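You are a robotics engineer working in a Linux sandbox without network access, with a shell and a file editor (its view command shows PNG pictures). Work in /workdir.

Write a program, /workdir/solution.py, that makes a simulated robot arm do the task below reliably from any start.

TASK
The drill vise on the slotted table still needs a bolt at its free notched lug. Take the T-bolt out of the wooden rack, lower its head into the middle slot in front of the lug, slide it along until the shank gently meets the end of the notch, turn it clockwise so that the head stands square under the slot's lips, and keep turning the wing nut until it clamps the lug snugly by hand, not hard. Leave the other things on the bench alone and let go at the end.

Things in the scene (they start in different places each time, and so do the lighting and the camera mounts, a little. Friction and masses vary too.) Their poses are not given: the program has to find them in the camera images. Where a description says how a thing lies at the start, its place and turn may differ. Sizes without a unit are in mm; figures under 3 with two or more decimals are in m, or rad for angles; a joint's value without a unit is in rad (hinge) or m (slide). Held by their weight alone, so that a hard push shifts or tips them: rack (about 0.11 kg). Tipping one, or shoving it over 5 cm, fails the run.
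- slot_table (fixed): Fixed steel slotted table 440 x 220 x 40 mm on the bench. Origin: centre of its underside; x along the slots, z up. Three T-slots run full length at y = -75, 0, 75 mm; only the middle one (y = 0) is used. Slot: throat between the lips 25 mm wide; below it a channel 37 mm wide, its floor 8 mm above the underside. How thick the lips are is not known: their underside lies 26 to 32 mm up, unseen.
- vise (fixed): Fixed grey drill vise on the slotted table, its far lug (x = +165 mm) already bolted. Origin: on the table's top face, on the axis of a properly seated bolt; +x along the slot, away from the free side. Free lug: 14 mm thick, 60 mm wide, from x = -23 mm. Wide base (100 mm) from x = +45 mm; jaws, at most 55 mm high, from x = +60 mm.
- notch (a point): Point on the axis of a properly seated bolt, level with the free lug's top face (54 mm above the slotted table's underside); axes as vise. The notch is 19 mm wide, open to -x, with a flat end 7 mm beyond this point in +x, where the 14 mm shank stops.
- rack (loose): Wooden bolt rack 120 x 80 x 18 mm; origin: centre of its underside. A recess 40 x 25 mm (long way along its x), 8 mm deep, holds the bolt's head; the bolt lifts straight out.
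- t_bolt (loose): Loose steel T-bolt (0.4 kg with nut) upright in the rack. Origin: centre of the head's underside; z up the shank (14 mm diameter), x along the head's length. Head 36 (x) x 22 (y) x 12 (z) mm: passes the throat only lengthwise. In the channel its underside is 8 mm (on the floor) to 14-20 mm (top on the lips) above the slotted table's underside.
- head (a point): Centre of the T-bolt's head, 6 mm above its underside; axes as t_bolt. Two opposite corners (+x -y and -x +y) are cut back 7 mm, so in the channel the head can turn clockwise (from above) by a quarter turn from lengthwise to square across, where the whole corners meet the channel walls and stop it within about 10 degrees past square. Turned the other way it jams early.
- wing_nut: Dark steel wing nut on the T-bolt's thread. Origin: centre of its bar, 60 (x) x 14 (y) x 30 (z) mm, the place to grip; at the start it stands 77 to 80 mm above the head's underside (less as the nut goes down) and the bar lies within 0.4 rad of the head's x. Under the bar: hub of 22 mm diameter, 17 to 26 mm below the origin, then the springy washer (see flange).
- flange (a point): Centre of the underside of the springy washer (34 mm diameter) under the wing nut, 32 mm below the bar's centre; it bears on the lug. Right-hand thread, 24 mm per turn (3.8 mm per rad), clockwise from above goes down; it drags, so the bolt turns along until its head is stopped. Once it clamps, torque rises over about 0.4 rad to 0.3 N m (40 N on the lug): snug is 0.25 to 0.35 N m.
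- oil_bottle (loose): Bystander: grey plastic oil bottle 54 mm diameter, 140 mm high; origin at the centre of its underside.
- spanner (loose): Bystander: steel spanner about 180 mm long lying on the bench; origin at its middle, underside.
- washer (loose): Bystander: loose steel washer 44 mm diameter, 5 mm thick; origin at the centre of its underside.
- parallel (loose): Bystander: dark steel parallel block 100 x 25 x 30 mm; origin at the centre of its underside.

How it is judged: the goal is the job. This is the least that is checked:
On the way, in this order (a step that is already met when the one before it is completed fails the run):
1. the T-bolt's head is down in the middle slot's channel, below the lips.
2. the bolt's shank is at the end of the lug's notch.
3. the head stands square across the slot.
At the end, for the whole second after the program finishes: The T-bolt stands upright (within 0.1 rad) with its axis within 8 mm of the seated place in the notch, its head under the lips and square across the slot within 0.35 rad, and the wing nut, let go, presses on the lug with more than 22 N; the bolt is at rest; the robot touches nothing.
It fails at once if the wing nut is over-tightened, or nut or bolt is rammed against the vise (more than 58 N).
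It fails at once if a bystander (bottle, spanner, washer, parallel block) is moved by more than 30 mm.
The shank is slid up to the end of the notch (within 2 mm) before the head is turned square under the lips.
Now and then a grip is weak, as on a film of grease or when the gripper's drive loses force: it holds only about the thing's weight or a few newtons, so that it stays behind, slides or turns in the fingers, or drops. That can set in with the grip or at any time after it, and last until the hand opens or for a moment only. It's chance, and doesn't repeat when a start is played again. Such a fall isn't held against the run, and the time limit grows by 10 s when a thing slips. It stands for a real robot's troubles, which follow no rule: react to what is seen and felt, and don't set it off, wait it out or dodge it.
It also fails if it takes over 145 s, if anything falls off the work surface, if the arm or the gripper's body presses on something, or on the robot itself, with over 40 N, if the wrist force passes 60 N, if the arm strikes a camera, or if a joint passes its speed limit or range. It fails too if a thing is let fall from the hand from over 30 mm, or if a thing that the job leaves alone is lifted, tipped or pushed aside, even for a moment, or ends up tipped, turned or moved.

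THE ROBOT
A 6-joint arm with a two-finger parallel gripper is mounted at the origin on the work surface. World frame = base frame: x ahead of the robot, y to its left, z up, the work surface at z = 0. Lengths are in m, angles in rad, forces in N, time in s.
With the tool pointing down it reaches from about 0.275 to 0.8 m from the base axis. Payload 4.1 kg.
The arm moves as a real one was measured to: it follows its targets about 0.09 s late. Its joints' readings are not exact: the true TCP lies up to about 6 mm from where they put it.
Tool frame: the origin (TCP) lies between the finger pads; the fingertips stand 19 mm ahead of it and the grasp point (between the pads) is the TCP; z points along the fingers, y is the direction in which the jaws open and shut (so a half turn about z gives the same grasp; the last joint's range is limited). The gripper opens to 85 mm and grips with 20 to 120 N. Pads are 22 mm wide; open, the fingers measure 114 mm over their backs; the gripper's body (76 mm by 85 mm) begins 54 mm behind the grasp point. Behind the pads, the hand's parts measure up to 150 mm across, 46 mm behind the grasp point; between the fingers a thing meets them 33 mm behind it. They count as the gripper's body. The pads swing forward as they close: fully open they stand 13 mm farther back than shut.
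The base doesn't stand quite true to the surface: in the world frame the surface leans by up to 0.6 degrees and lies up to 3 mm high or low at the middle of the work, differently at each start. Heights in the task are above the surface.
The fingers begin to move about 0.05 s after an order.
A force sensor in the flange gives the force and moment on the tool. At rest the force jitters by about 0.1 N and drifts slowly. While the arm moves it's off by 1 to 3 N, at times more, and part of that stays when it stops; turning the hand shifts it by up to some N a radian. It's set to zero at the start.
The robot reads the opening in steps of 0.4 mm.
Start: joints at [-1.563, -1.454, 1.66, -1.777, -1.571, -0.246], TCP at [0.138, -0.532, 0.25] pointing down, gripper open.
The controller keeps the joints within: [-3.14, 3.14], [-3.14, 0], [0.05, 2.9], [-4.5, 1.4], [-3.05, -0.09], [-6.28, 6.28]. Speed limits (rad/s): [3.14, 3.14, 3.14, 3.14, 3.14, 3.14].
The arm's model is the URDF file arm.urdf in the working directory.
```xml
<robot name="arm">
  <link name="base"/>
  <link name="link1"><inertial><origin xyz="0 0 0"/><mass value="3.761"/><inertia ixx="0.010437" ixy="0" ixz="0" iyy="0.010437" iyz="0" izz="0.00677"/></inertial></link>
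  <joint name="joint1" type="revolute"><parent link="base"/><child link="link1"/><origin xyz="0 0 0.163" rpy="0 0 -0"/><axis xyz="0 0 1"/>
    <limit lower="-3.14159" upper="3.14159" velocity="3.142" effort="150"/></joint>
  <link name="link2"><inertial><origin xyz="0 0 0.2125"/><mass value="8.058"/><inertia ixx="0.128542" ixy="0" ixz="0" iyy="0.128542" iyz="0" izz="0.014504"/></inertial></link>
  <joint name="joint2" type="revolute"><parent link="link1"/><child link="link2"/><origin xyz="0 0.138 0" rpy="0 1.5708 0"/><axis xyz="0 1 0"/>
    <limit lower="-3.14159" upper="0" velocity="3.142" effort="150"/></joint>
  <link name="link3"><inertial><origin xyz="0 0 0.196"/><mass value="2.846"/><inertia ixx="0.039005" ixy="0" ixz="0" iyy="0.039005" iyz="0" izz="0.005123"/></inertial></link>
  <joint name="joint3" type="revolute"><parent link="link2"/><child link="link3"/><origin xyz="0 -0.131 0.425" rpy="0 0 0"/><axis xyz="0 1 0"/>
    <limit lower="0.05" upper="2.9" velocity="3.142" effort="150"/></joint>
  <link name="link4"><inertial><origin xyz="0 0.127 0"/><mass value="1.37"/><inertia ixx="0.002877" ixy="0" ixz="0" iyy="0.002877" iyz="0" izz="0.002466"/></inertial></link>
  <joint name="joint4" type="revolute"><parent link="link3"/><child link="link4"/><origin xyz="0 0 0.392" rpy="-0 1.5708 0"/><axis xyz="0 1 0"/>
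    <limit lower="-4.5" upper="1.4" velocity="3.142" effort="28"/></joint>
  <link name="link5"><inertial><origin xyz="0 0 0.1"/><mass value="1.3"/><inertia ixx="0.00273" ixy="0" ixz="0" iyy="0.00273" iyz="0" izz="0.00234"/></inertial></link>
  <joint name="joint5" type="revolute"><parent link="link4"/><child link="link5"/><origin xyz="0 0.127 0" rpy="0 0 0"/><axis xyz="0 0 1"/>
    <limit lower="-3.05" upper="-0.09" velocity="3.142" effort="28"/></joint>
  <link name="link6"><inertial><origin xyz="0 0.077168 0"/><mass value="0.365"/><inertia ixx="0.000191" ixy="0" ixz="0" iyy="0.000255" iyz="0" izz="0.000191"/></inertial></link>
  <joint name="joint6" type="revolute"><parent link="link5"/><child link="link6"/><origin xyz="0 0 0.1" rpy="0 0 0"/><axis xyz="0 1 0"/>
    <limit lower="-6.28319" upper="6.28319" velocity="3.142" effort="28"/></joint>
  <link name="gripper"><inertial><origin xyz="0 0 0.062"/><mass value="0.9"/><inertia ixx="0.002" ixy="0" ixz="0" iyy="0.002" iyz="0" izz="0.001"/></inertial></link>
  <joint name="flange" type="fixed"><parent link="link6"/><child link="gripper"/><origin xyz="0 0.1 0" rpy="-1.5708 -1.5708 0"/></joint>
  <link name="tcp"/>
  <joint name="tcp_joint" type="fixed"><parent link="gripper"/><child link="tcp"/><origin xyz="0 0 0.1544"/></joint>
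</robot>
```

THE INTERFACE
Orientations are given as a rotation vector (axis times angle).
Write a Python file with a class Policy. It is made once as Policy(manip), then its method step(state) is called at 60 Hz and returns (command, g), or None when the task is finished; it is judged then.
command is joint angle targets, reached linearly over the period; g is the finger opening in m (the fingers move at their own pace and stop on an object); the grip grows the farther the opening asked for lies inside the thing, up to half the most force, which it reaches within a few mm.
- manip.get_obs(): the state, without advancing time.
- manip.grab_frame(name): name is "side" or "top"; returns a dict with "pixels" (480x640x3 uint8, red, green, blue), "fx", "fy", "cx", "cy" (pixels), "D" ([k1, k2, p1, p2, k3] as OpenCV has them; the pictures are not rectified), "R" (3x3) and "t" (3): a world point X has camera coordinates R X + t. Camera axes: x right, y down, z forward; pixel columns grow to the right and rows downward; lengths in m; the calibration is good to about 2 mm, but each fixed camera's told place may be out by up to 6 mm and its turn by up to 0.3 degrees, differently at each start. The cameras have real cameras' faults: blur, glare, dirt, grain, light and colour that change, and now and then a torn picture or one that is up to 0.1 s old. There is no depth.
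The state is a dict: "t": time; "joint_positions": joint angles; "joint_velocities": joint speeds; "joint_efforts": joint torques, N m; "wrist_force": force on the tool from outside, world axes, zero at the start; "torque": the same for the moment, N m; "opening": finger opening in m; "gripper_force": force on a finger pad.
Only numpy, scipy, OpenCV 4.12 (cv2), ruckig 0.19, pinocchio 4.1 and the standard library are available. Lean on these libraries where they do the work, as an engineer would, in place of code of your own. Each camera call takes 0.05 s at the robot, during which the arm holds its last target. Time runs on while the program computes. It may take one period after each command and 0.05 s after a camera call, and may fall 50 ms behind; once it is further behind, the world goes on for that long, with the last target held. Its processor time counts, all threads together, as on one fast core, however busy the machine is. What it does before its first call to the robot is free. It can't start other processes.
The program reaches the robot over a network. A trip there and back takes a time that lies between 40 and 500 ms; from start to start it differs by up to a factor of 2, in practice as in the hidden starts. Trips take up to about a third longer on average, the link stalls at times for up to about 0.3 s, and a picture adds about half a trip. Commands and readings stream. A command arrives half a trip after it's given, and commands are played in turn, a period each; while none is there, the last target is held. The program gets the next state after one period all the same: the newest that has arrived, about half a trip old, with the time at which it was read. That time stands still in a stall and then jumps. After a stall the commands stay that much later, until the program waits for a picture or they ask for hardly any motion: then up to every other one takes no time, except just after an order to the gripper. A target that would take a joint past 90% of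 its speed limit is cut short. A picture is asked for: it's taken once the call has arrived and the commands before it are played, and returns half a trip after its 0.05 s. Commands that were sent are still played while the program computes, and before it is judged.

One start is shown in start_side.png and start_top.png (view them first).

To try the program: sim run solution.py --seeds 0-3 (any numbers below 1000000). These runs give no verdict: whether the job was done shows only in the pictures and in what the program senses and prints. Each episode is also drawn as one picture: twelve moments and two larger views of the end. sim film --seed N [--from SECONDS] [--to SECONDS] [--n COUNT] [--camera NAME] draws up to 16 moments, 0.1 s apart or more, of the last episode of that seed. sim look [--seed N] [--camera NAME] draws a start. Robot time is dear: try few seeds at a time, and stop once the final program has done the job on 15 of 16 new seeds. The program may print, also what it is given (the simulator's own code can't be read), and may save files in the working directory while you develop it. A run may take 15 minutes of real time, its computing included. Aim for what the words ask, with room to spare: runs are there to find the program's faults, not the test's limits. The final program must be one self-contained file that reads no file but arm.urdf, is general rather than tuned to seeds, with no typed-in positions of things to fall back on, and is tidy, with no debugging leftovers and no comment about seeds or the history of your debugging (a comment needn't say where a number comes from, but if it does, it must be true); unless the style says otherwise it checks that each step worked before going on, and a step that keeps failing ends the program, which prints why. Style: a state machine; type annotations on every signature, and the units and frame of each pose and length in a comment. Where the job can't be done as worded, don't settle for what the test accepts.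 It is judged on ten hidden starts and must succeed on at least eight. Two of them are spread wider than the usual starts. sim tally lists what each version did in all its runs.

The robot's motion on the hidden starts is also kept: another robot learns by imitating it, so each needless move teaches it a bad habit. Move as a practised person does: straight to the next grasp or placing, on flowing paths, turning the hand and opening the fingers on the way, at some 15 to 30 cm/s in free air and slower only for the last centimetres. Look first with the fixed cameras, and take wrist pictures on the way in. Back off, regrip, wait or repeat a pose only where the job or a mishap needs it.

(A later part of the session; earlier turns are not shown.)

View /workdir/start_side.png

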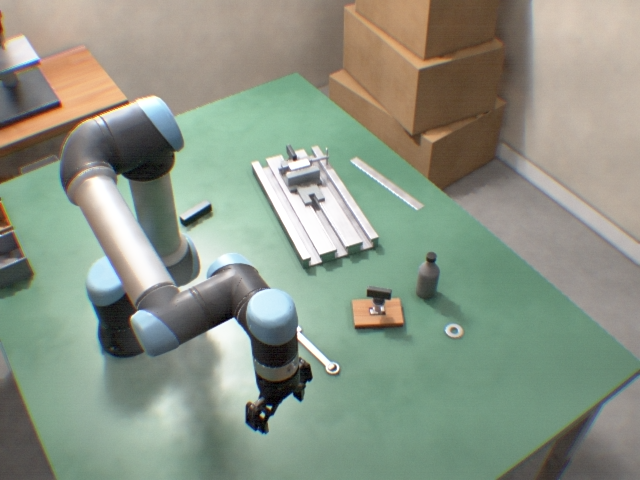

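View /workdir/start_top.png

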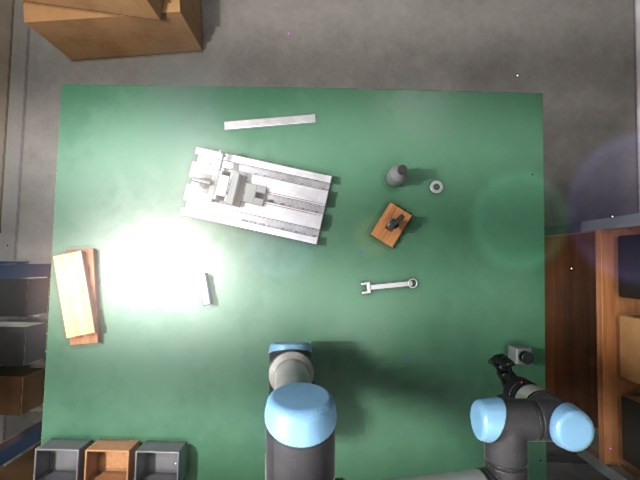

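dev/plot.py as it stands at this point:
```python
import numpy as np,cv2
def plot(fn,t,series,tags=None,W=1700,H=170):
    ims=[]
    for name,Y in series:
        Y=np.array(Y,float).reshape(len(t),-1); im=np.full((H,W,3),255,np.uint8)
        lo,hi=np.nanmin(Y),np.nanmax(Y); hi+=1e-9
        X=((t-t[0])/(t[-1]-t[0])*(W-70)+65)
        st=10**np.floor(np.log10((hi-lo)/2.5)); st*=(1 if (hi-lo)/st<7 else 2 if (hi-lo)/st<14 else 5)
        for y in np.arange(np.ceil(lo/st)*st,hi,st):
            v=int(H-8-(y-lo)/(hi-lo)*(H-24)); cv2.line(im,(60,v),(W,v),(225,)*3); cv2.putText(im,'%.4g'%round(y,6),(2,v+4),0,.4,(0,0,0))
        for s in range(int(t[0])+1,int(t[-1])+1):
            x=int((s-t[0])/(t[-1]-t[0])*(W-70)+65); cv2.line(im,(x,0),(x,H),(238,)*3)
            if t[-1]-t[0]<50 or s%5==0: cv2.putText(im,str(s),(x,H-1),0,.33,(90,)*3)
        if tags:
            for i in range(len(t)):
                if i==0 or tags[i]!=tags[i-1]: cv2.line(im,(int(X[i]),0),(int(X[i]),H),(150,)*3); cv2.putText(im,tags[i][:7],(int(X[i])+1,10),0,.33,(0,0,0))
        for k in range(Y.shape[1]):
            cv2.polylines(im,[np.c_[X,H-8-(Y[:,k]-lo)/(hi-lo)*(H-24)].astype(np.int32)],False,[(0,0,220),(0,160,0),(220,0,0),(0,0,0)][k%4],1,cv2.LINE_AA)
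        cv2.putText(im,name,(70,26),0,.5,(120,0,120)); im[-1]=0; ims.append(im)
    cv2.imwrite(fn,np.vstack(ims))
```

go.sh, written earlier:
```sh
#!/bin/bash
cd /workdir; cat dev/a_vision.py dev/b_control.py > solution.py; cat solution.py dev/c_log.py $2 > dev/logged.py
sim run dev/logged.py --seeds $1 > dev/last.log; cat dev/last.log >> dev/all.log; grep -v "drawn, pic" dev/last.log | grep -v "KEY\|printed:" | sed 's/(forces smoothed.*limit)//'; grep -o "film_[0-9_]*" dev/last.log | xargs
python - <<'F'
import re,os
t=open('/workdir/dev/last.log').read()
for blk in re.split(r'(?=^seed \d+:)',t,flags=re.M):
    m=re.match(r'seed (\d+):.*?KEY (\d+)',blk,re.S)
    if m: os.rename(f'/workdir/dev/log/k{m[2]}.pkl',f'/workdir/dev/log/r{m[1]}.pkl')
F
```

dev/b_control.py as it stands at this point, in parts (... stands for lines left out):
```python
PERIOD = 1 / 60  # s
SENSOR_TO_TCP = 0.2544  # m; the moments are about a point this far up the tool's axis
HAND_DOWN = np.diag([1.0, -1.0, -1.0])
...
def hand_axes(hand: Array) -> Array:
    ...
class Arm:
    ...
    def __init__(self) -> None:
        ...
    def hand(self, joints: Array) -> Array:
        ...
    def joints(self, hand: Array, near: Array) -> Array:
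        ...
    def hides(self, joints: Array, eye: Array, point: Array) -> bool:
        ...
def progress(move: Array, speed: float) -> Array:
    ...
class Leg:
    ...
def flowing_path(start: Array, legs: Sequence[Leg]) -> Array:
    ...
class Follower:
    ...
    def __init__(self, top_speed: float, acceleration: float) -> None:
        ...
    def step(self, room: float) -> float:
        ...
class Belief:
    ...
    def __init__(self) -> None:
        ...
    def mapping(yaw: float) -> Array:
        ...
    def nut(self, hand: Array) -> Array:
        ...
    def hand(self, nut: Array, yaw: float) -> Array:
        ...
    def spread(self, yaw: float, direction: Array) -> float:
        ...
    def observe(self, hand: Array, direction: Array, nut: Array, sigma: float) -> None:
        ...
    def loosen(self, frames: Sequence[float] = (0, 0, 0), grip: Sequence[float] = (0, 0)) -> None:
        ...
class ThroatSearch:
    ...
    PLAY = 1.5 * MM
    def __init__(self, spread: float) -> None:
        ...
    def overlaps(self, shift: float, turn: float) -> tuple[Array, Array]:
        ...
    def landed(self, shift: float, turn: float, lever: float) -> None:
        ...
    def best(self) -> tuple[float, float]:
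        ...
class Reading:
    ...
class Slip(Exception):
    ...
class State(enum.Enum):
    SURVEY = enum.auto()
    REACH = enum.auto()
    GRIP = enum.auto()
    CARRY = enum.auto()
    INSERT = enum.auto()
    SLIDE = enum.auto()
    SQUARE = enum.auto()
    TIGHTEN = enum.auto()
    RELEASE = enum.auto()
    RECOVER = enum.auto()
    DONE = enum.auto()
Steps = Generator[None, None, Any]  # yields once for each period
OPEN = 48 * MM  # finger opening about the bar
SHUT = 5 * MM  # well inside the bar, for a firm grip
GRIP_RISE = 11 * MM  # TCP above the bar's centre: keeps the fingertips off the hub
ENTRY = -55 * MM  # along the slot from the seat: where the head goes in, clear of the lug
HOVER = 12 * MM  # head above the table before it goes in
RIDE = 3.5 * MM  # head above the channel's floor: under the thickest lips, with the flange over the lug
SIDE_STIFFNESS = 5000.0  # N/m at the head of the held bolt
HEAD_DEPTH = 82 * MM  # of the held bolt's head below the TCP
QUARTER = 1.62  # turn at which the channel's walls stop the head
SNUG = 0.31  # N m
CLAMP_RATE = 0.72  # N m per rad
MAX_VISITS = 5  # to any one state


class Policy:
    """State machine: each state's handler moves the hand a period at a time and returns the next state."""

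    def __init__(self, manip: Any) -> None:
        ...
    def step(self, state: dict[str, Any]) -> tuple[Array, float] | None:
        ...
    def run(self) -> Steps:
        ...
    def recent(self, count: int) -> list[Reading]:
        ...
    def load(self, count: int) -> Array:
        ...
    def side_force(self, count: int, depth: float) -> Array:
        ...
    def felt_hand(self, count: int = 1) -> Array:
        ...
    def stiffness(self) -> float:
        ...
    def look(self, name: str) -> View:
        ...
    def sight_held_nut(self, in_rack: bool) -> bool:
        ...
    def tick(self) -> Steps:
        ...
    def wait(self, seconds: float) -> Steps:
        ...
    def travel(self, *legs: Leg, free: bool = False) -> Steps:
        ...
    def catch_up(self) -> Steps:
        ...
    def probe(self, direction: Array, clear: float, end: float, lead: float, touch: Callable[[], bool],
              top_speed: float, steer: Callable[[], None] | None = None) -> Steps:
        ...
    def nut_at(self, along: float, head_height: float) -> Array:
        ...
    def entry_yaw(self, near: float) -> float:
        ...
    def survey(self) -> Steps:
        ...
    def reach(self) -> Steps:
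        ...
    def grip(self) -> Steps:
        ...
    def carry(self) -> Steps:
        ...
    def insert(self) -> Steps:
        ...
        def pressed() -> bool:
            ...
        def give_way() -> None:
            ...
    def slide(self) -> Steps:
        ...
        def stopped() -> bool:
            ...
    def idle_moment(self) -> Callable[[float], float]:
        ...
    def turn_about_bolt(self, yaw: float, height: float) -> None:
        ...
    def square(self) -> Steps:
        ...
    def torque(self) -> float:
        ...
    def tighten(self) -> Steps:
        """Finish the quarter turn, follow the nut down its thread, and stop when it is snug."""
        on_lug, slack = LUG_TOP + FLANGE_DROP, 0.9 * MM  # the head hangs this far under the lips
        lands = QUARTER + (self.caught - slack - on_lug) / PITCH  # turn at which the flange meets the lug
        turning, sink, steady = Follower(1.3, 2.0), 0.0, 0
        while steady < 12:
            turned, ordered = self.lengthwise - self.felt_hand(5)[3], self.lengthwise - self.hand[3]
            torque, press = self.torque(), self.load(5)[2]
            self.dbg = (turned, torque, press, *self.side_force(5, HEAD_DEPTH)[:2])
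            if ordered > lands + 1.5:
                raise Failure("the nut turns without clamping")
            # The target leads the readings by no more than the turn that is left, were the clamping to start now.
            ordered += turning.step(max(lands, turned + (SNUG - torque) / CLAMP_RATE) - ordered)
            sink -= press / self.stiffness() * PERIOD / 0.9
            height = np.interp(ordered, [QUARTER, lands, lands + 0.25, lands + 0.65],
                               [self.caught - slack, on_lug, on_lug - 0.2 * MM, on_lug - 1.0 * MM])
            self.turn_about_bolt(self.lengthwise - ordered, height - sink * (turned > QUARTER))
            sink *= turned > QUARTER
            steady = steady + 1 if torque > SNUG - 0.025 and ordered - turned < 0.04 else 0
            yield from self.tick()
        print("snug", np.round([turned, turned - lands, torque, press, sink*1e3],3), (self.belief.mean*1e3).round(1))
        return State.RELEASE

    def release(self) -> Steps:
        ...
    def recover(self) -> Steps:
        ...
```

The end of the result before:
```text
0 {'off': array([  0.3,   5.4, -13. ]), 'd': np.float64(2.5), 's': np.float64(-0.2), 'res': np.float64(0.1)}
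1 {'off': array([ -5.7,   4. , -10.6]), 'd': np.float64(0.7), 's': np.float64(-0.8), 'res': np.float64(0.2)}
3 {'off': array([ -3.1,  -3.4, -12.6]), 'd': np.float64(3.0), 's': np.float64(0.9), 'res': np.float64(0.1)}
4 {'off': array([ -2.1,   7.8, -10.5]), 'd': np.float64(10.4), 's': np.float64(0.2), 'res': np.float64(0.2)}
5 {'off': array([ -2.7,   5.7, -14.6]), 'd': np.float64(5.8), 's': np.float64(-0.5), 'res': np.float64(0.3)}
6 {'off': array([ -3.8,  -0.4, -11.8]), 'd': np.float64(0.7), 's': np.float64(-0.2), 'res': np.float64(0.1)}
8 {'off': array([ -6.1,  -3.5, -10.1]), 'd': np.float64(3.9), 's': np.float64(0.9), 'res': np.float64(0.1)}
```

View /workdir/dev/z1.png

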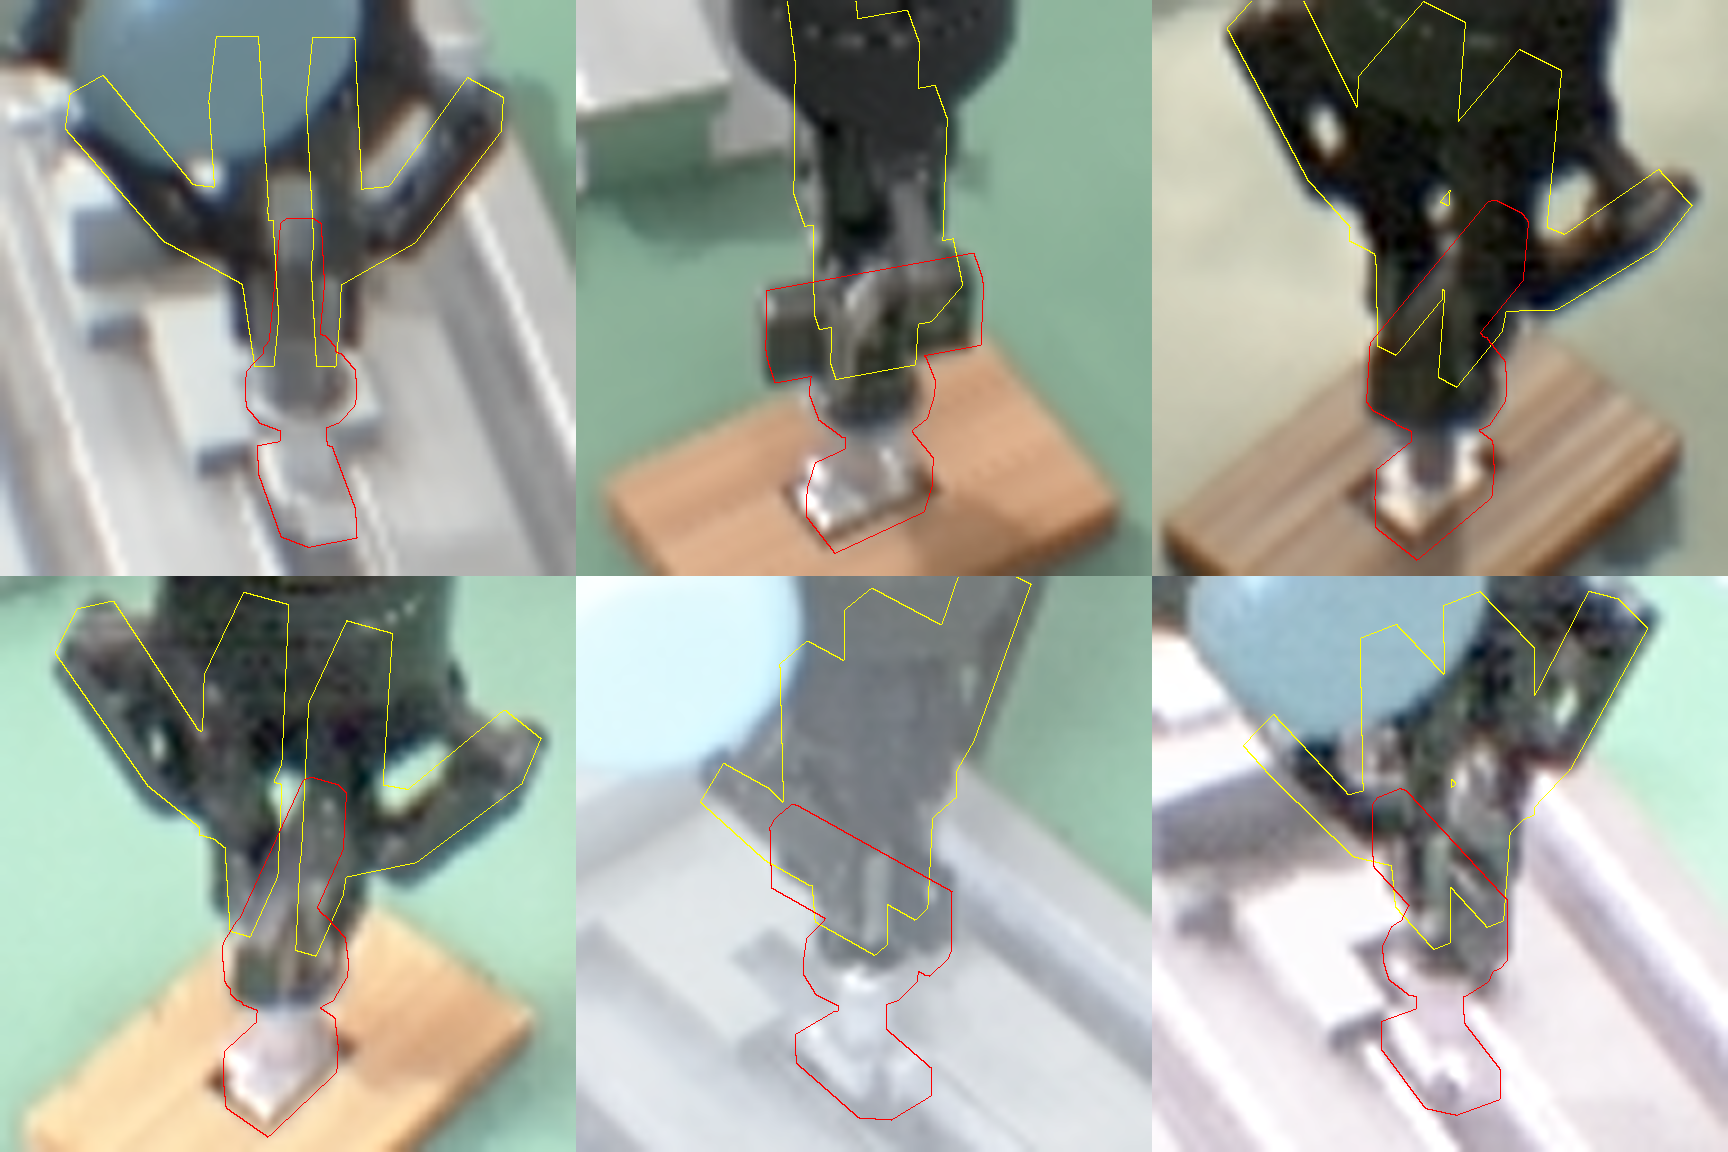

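```bash
cd /workdir; cat > dev/d_fric.py <<'E'
_P2=Policy
class Policy(_P2):
    def tighten(s):
        h=s.caught; o=s.lengthwise-s.hand[3]; rec=[]
        def hold(T,F,w,ff):
            nonlocal h,o
            R=[]
            for i in range(int(T*60)):
                p=s.load(5)[2]; o+=w/60; h+=np.clip((p-F)/s.stiffness()/1.0,-.002,.002)/60-ff*w*PITCH/60
                s.turn_about_bolt(s.lengthwise-o,h); s.dbg=(o,s.torque(),p,0,0); R.append((p,s.torque(),s.belief.nut(s.felt_hand())[2]*1e3,np.linalg.norm(s.side_force(5,.08)))); yield
            print(F,w,np.mean(R[-50:],0).round(3))
        h-=.001
        yield from hold(1.5,0,.3,0)
        for F in(-3,-12,-24,-3): yield from hold(3,F,.12,1)
        yield from hold(2,0,-.3,0)
        h=LUG_TOP+FLANGE_DROP+.001
        yield from hold(3,5,-.1,0)
        for F,w in((5,.1),(15,-.1),(15,.1),(30,-.1),(30,.1)): yield from hold(3.5,F,w,0)
        yield from hold(2,0,0,0)
        return State.RELEASE
E
cp dev/log/r6.pkl /tmp/r6.pkl; cp dev/log/r4.pkl /tmp/r4.pkl; cp dev/log/r3.pkl /tmp/r3.pkl; for s in 6 3; do dev/go.sh $s dev/d_fric.py; cp /tmp/r$s.pkl dev/log/; done
```

```text
seed 6: ran (65.38 s, 0.72 s of it while the program computed)
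  peaks : {'wrist_N': 27.93, 'joint_speed': 0.29}
    lip [0.  0.  5.9 4.  1.1]
    floor z, left [ 0.1 -2.9]
    end [2.  3.5]
    lips 29.0 1.4
    0 0.3 [-6.9600e-01  2.3000e-02  9.5459e+01  7.2800e-01]
    -3 0.12 [-3.402e+00  7.200e-02  9.405e+01  1.549e+00]
    -12 0.12 [-6.1810e+00  8.6000e-02  9.3395e+01  2.0290e+00]
    -24 0.12 [-22.325   0.18   92.634   4.944]
    -3 0.12 [-4.9340e+00  9.0000e-02  9.0887e+01  1.3140e+00]
    0 -0.3 [-1.2390e+00 -1.7000e-02  9.0285e+01  1.4480e+00]
    5 -0.1 [ 1.2240e+00 -1.8000e-02  8.6448e+01  1.0510e+00]
    5 0.1 [4.9240e+00 1.9000e-02 8.6233e+01 1.7580e+00]
    15 -0.1 [ 1.3129e+01 -4.8000e-02  8.5770e+01  1.3890e+00]
    15 0.1 [15.785  0.111 85.635  3.798]
    30 -0.1 [29.146 -0.164 85.065  5.718]
    30 0.1 [29.034  0.221 84.953  5.11 ]
    0 0 [1.3234e+01 4.7000e-02 8.5657e+01 2.0240e+00]
    REACH@0.0 GRIP@4.2 CARRY@5.8 INSERT@9.2 SLIDE@15.5 SQUARE@20.0 TIGHTEN@24.0 RELEASE@62.0 DONE@63.7
1 run
film_33_6
seed 3: ran (63.45 s, 0.78 s of it while the program computed)
  peaks : {'wrist_N': 26.79, 'joint_speed': 0.28}
    floor z, left [ 0.9 -0.1]
    end [1.9 3.4]
    lips 30.1 1.4
    0 0.3 [-5.760e-01  2.800e-02  9.606e+01  7.100e-01]
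    -3 0.12 [-3.6540e+00  8.0000e-02  9.4756e+01  4.6800e-01]
    -12 0.12 [-5.8880e+00  9.1000e-02  9.3949e+01  1.0110e+00]
    -24 0.12 [-21.107   0.172  93.062   3.983]
    -3 0.12 [-6.142  0.093 91.402  1.558]
    0 -0.3 [-1.7460e+00 -2.5000e-02  9.0951e+01  6.8600e-01]
    5 -0.1 [ 1.7500e-01 -1.0000e-03  8.6532e+01  6.2100e-01]
    5 0.1 [4.0120e+00 2.3000e-02 8.6075e+01 1.1070e+00]
    15 -0.1 [ 1.1825e+01 -3.0000e-02  8.5621e+01  7.9800e-01]
    15 0.1 [15.901  0.096 85.476  3.948]
    30 -0.1 [ 2.6147e+01 -8.2000e-02  8.4951e+01  3.7400e+00]
    30 0.1 [29.439  0.194 84.751  5.712]
    0 0 [1.4849e+01 5.3000e-02 8.5449e+01 2.1360e+00]
    REACH@0.0 GRIP@3.8 CARRY@5.3 INSERT@8.3 SLIDE@13.9 SQUARE@17.7 TIGHTEN@22.3 RELEASE@60.3 DONE@61.8
1 run
film_34_3
```

```bash
cd /workdir; cat > dev/comp.py <<'E'
import pickle,numpy as np,sys,cv2
sys.path.insert(0,'/workdir/dev')
from plot import plot
ims=[]
for s in sys.argv[1:]:
    log,pics,sc=pickle.load(open(f'/workdir/dev/log/r{s}.pkl','rb'))
    st=[l['state'] for l in log]
    if 'RELEASE' not in st: continue
    g=lambda k:np.array([l[k] for l in log]); i=st.index('RELEASE'); M=g('mean'); z=(g('felt')[:,2]-M[:,2]+M[:,-1])*1e3; D=g('dbg')
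    k=np.flatnonzero((D[:i,0]>D[i,0]-1.1)&(z[:i]<88)&(np.array(st[:i])=='TIGHTEN'))
    print(s,'z %.2f torque %.3f press %.1f'%(z[i-6:i+6].mean(),D[i,1],D[i,2]))
    plot('/workdir/dev/tmp.png',D[k,0]*10,[(s+' torque*100, press, (z-84)*10',np.c_[D[k,1]*100,D[k,2],(z[k]-84)*10])],W=600,H=380); ims.append(cv2.imread('/workdir/dev/tmp.png'))
while len(ims)%3: ims.append(ims[0]*0)
cv2.imwrite('/workdir/dev/pt.png',np.vstack([np.hstack(ims[i:i+3]) for i in range(0,len(ims),3)]))
E
python dev/comp.py 0 1 3 4 5 6 8
```

View /workdir/dev/pt.png

```text
0 z 85.93 torque 0.280 press -3.1
1 z 85.65 torque 0.297 press -5.2
3 z 85.59 torque 0.284 press -4.9
4 z 85.70 torque 0.323 press 0.0
5 z 86.04 torque 0.302 press -1.0
6 z 85.62 torque 0.364 press -1.7
8 z 85.58 torque 0.308 press -7.5
```

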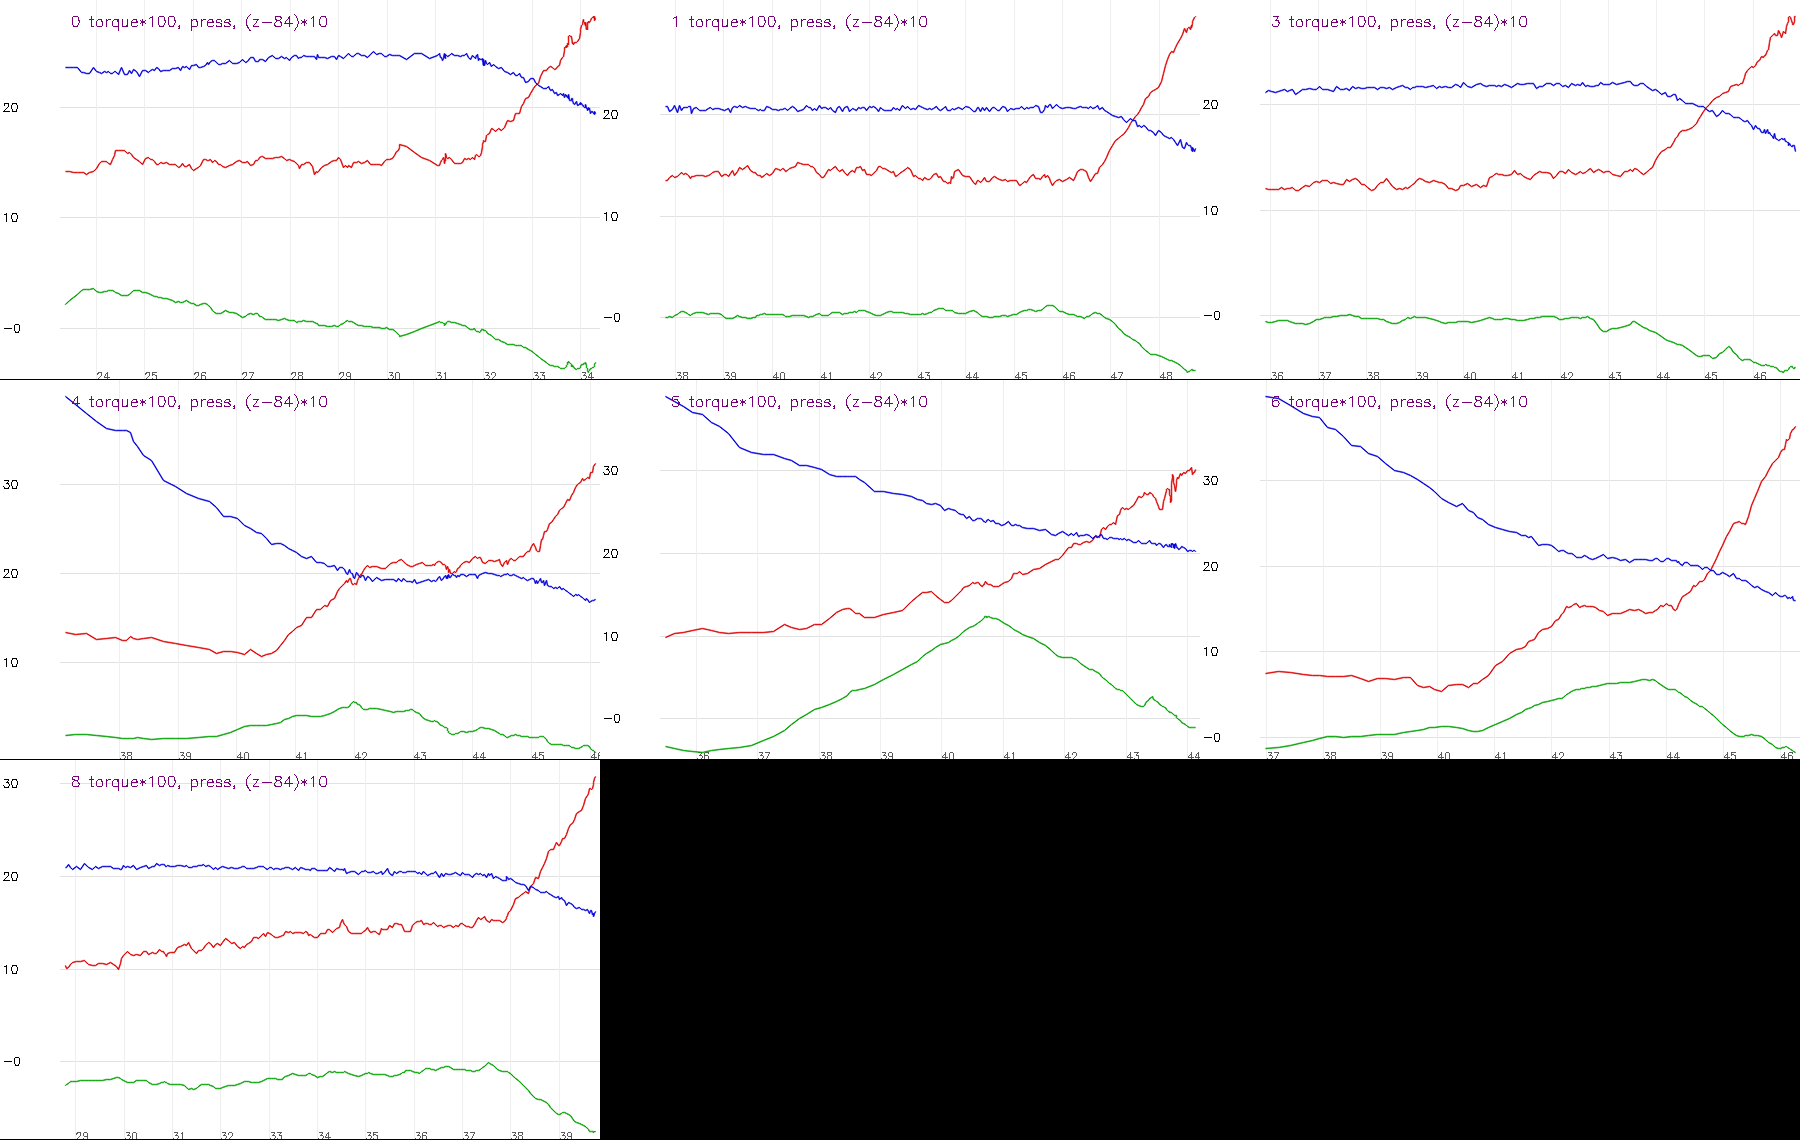

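```bash
cd /workdir; python - <<'E'
import pickle,numpy as np
np.set_printoptions(precision=3,suppress=True,linewidth=200)
for s in (0,1,3,4,5,6,8):
    log,pics,sc=pickle.load(open(f'/workdir/dev/log/r{s}.pkl','rb'))
    g=lambda k:np.array([l[k] for l in log]); st=list(g('state')); z=g('felt')[:,2]*1e3; F=g('wrist_force')[:,2]-g('tare')[:,2]; out=[s]
    i=st.index('SLIDE'); k=np.arange(i-15,i+50); k=k[F[k]>3]; out+=['floor',np.polyfit(F[k],z[k],1)[0].round(4),F[k].max().round(1)]
    if 'SQUARE' in st:
        i=st.index('TIGHTEN'); k=np.arange(i-15,i+40); k=k[F[k]<-4]; out+=['lips',np.polyfit(F[k],z[k],1)[0].round(4)]
    print(*out)
E
```

```text
0 floor -0.015 17.9
1 floor -0.0307 20.3
3 floor -0.0203 16.6
4 floor -0.0187 22.7 lips -0.0242
5 floor -0.0176 21.7 lips -0.0287
6 floor -0.0166 19.8 lips -0.0215
8 floor -0.0181 20.3
```

```bash
cd /workdir; sed -i 's/^SNUG = 0.31 /SNUG = 0.335 /; s/^CLAMP_RATE = 0.72/CLAMP_RATE = 0.95/; s/torque > SNUG - 0.025 and/torque > SNUG - 0.015 and/' dev/b_control.py
cat > dev/d_push.py <<'E'
_P2=Policy
class Policy(_P2):
    def release(s):
        s.holding=False; s.opening=.02; yield from s.wait(1.0)
        s.hand[3]+=.03
        while s.opening>SHUT: s.opening-=.02/60; yield
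        yield from s.wait(1.0)
        h=s.belief.nut(s.hand)[2]
        for F,v in((48,-1),(-10,1),(48,-1),(4,1)):
            while (s.load(3)[2]-F)*v>0 and .078<h<.092:
                h+=v*.0009/60; s.turn_about_bolt(s.hand[3]+np.clip(s.torque(),-.1,.1)*.2/60,h); s.dbg=(-1,s.torque(),s.load(1)[2],*s.side_force(3,.08)[:2]); yield
        return (yield from super().release())
E
cat > dev/pk.py <<'E'
import pickle,numpy as np,sys,cv2
ims=[]
for s in sys.argv[1:]:
    log,pics,sc=pickle.load(open(f'/workdir/dev/log/r{s}.pkl','rb'))
    log=[l for l in log if l['dbg'][0]==-1][:-130]
    if not log: continue
    g=lambda k:np.array([l[k] for l in log]); sm=lambda x:np.convolve(x,np.ones(9)/9,'valid'); z=sm(g('felt')[:,2]*1e3); F=sm(g('dbg')[:,2]); z-=z[0]
    print(s,np.abs(g('dbg')[:,3:]).max(),np.abs(g('dbg')[120:,1]).max())
    im=np.full((600,600,3),255,np.uint8)
    for f in range(-20,61,10): cv2.line(im,(int((f+20)*7.5),0),(int((f+20)*7.5),600),(200,)*3); cv2.putText(im,str(f),(int((f+20)*7.5),590),0,.4,(0,0,0))
    for y in np.arange(-.5,2.5,.25): cv2.line(im,(0,int((y+.7)*200)),(600,int((y+.7)*200)),(200,)*3); cv2.putText(im,str(y),(0,int((y+.7)*200)),0,.4,(0,0,0))
    cv2.polylines(im,[np.c_[(F+20)*7.5,(-z+.7)*200].astype(np.int32)],False,(0,0,200),1,cv2.LINE_AA); cv2.putText(im,s,(300,20),0,.6,0); ims.append(im)
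cv2.imwrite('/workdir/dev/z2.png',np.hstack(ims))
E
dev/go.sh 9-11 dev/d_push.py; python dev/pk.py 9 10 11; python dev/comp.py 9 10 11
```

View /workdir/dev/z2.png

```text
seed 9: ran (63.75 s, 0.84 s of it while the program computed)
  peaks : {'wrist_N': 49.05, 'joint_speed': 0.41}
    lip [ 0.    0.    8.18 30.33 -0.14]
    lip [-2.   -0.03 10.46 18.89 -0.1 ]
    lip [-4.    0.   11.78 13.8  -0.16]
    floor z, left [ 0.2 -6.5]
    end [-15.5   3.3]
    lips 28.9 1.4
    snug [ 4.502  0.521  0.35  -0.416  0.158] [  5.7 -19.2  -1.3   4.7 -10.9]
    REACH@0.0 GRIP@3.8 CARRY@5.2 INSERT@8.4 SLIDE@17.1 SQUARE@18.9 TIGHTEN@21.9 RELEASE@26.9 DONE@62.1
seed 10: ran (43.75 s, 0.73 s of it while the program computed)
  peaks : {'wrist_N': 47.26, 'joint_speed': 0.41}
    lip [ 0.    0.    8.61 21.6   1.25]
    floor z, left [ 0.2 -2.6]
    end [2.5 3.6]
    lips 31.7 1.4
    snug [ 5.239  0.356  0.339 -2.78  -0.147] [  5.1  -5.7   1.2   5.2 -11.1]
    REACH@0.0 GRIP@3.8 CARRY@5.3 INSERT@9.0 SLIDE@14.7 SQUARE@19.2 TIGHTEN@23.6 RELEASE@29.1 DONE@42.1
seed 11: ran (56.36 s, 0.55 s of it while the program computed)
  peaks : {'wrist_N': 48.38, 'joint_speed': 0.41}
    floor z, left [-0.  -0.1]
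    end [4.4 3.7]
    lips 26.6 1.39
    snug [ 3.629  0.538  0.322 -0.268  0.095] [  7.9   1.   -0.    6.4 -10.9]
    REACH@0.0 GRIP@3.9 CARRY@5.2 INSERT@8.1 SLIDE@13.8 SQUARE@18.4 TIGHTEN@21.0 RELEASE@26.6 DONE@54.8
3 run
film_37_9 film_37_10 film_37_11
9 10.81898688804778 0.20205087914133857
10 10.276708877880443 0.18325270310250935
11 10.59889090391513 0.2113853230434837
9 z 85.11 torque 0.350 press -0.4
10 z 85.67 torque 0.339 press -2.8
11 z 85.08 torque 0.322 press -0.3
```

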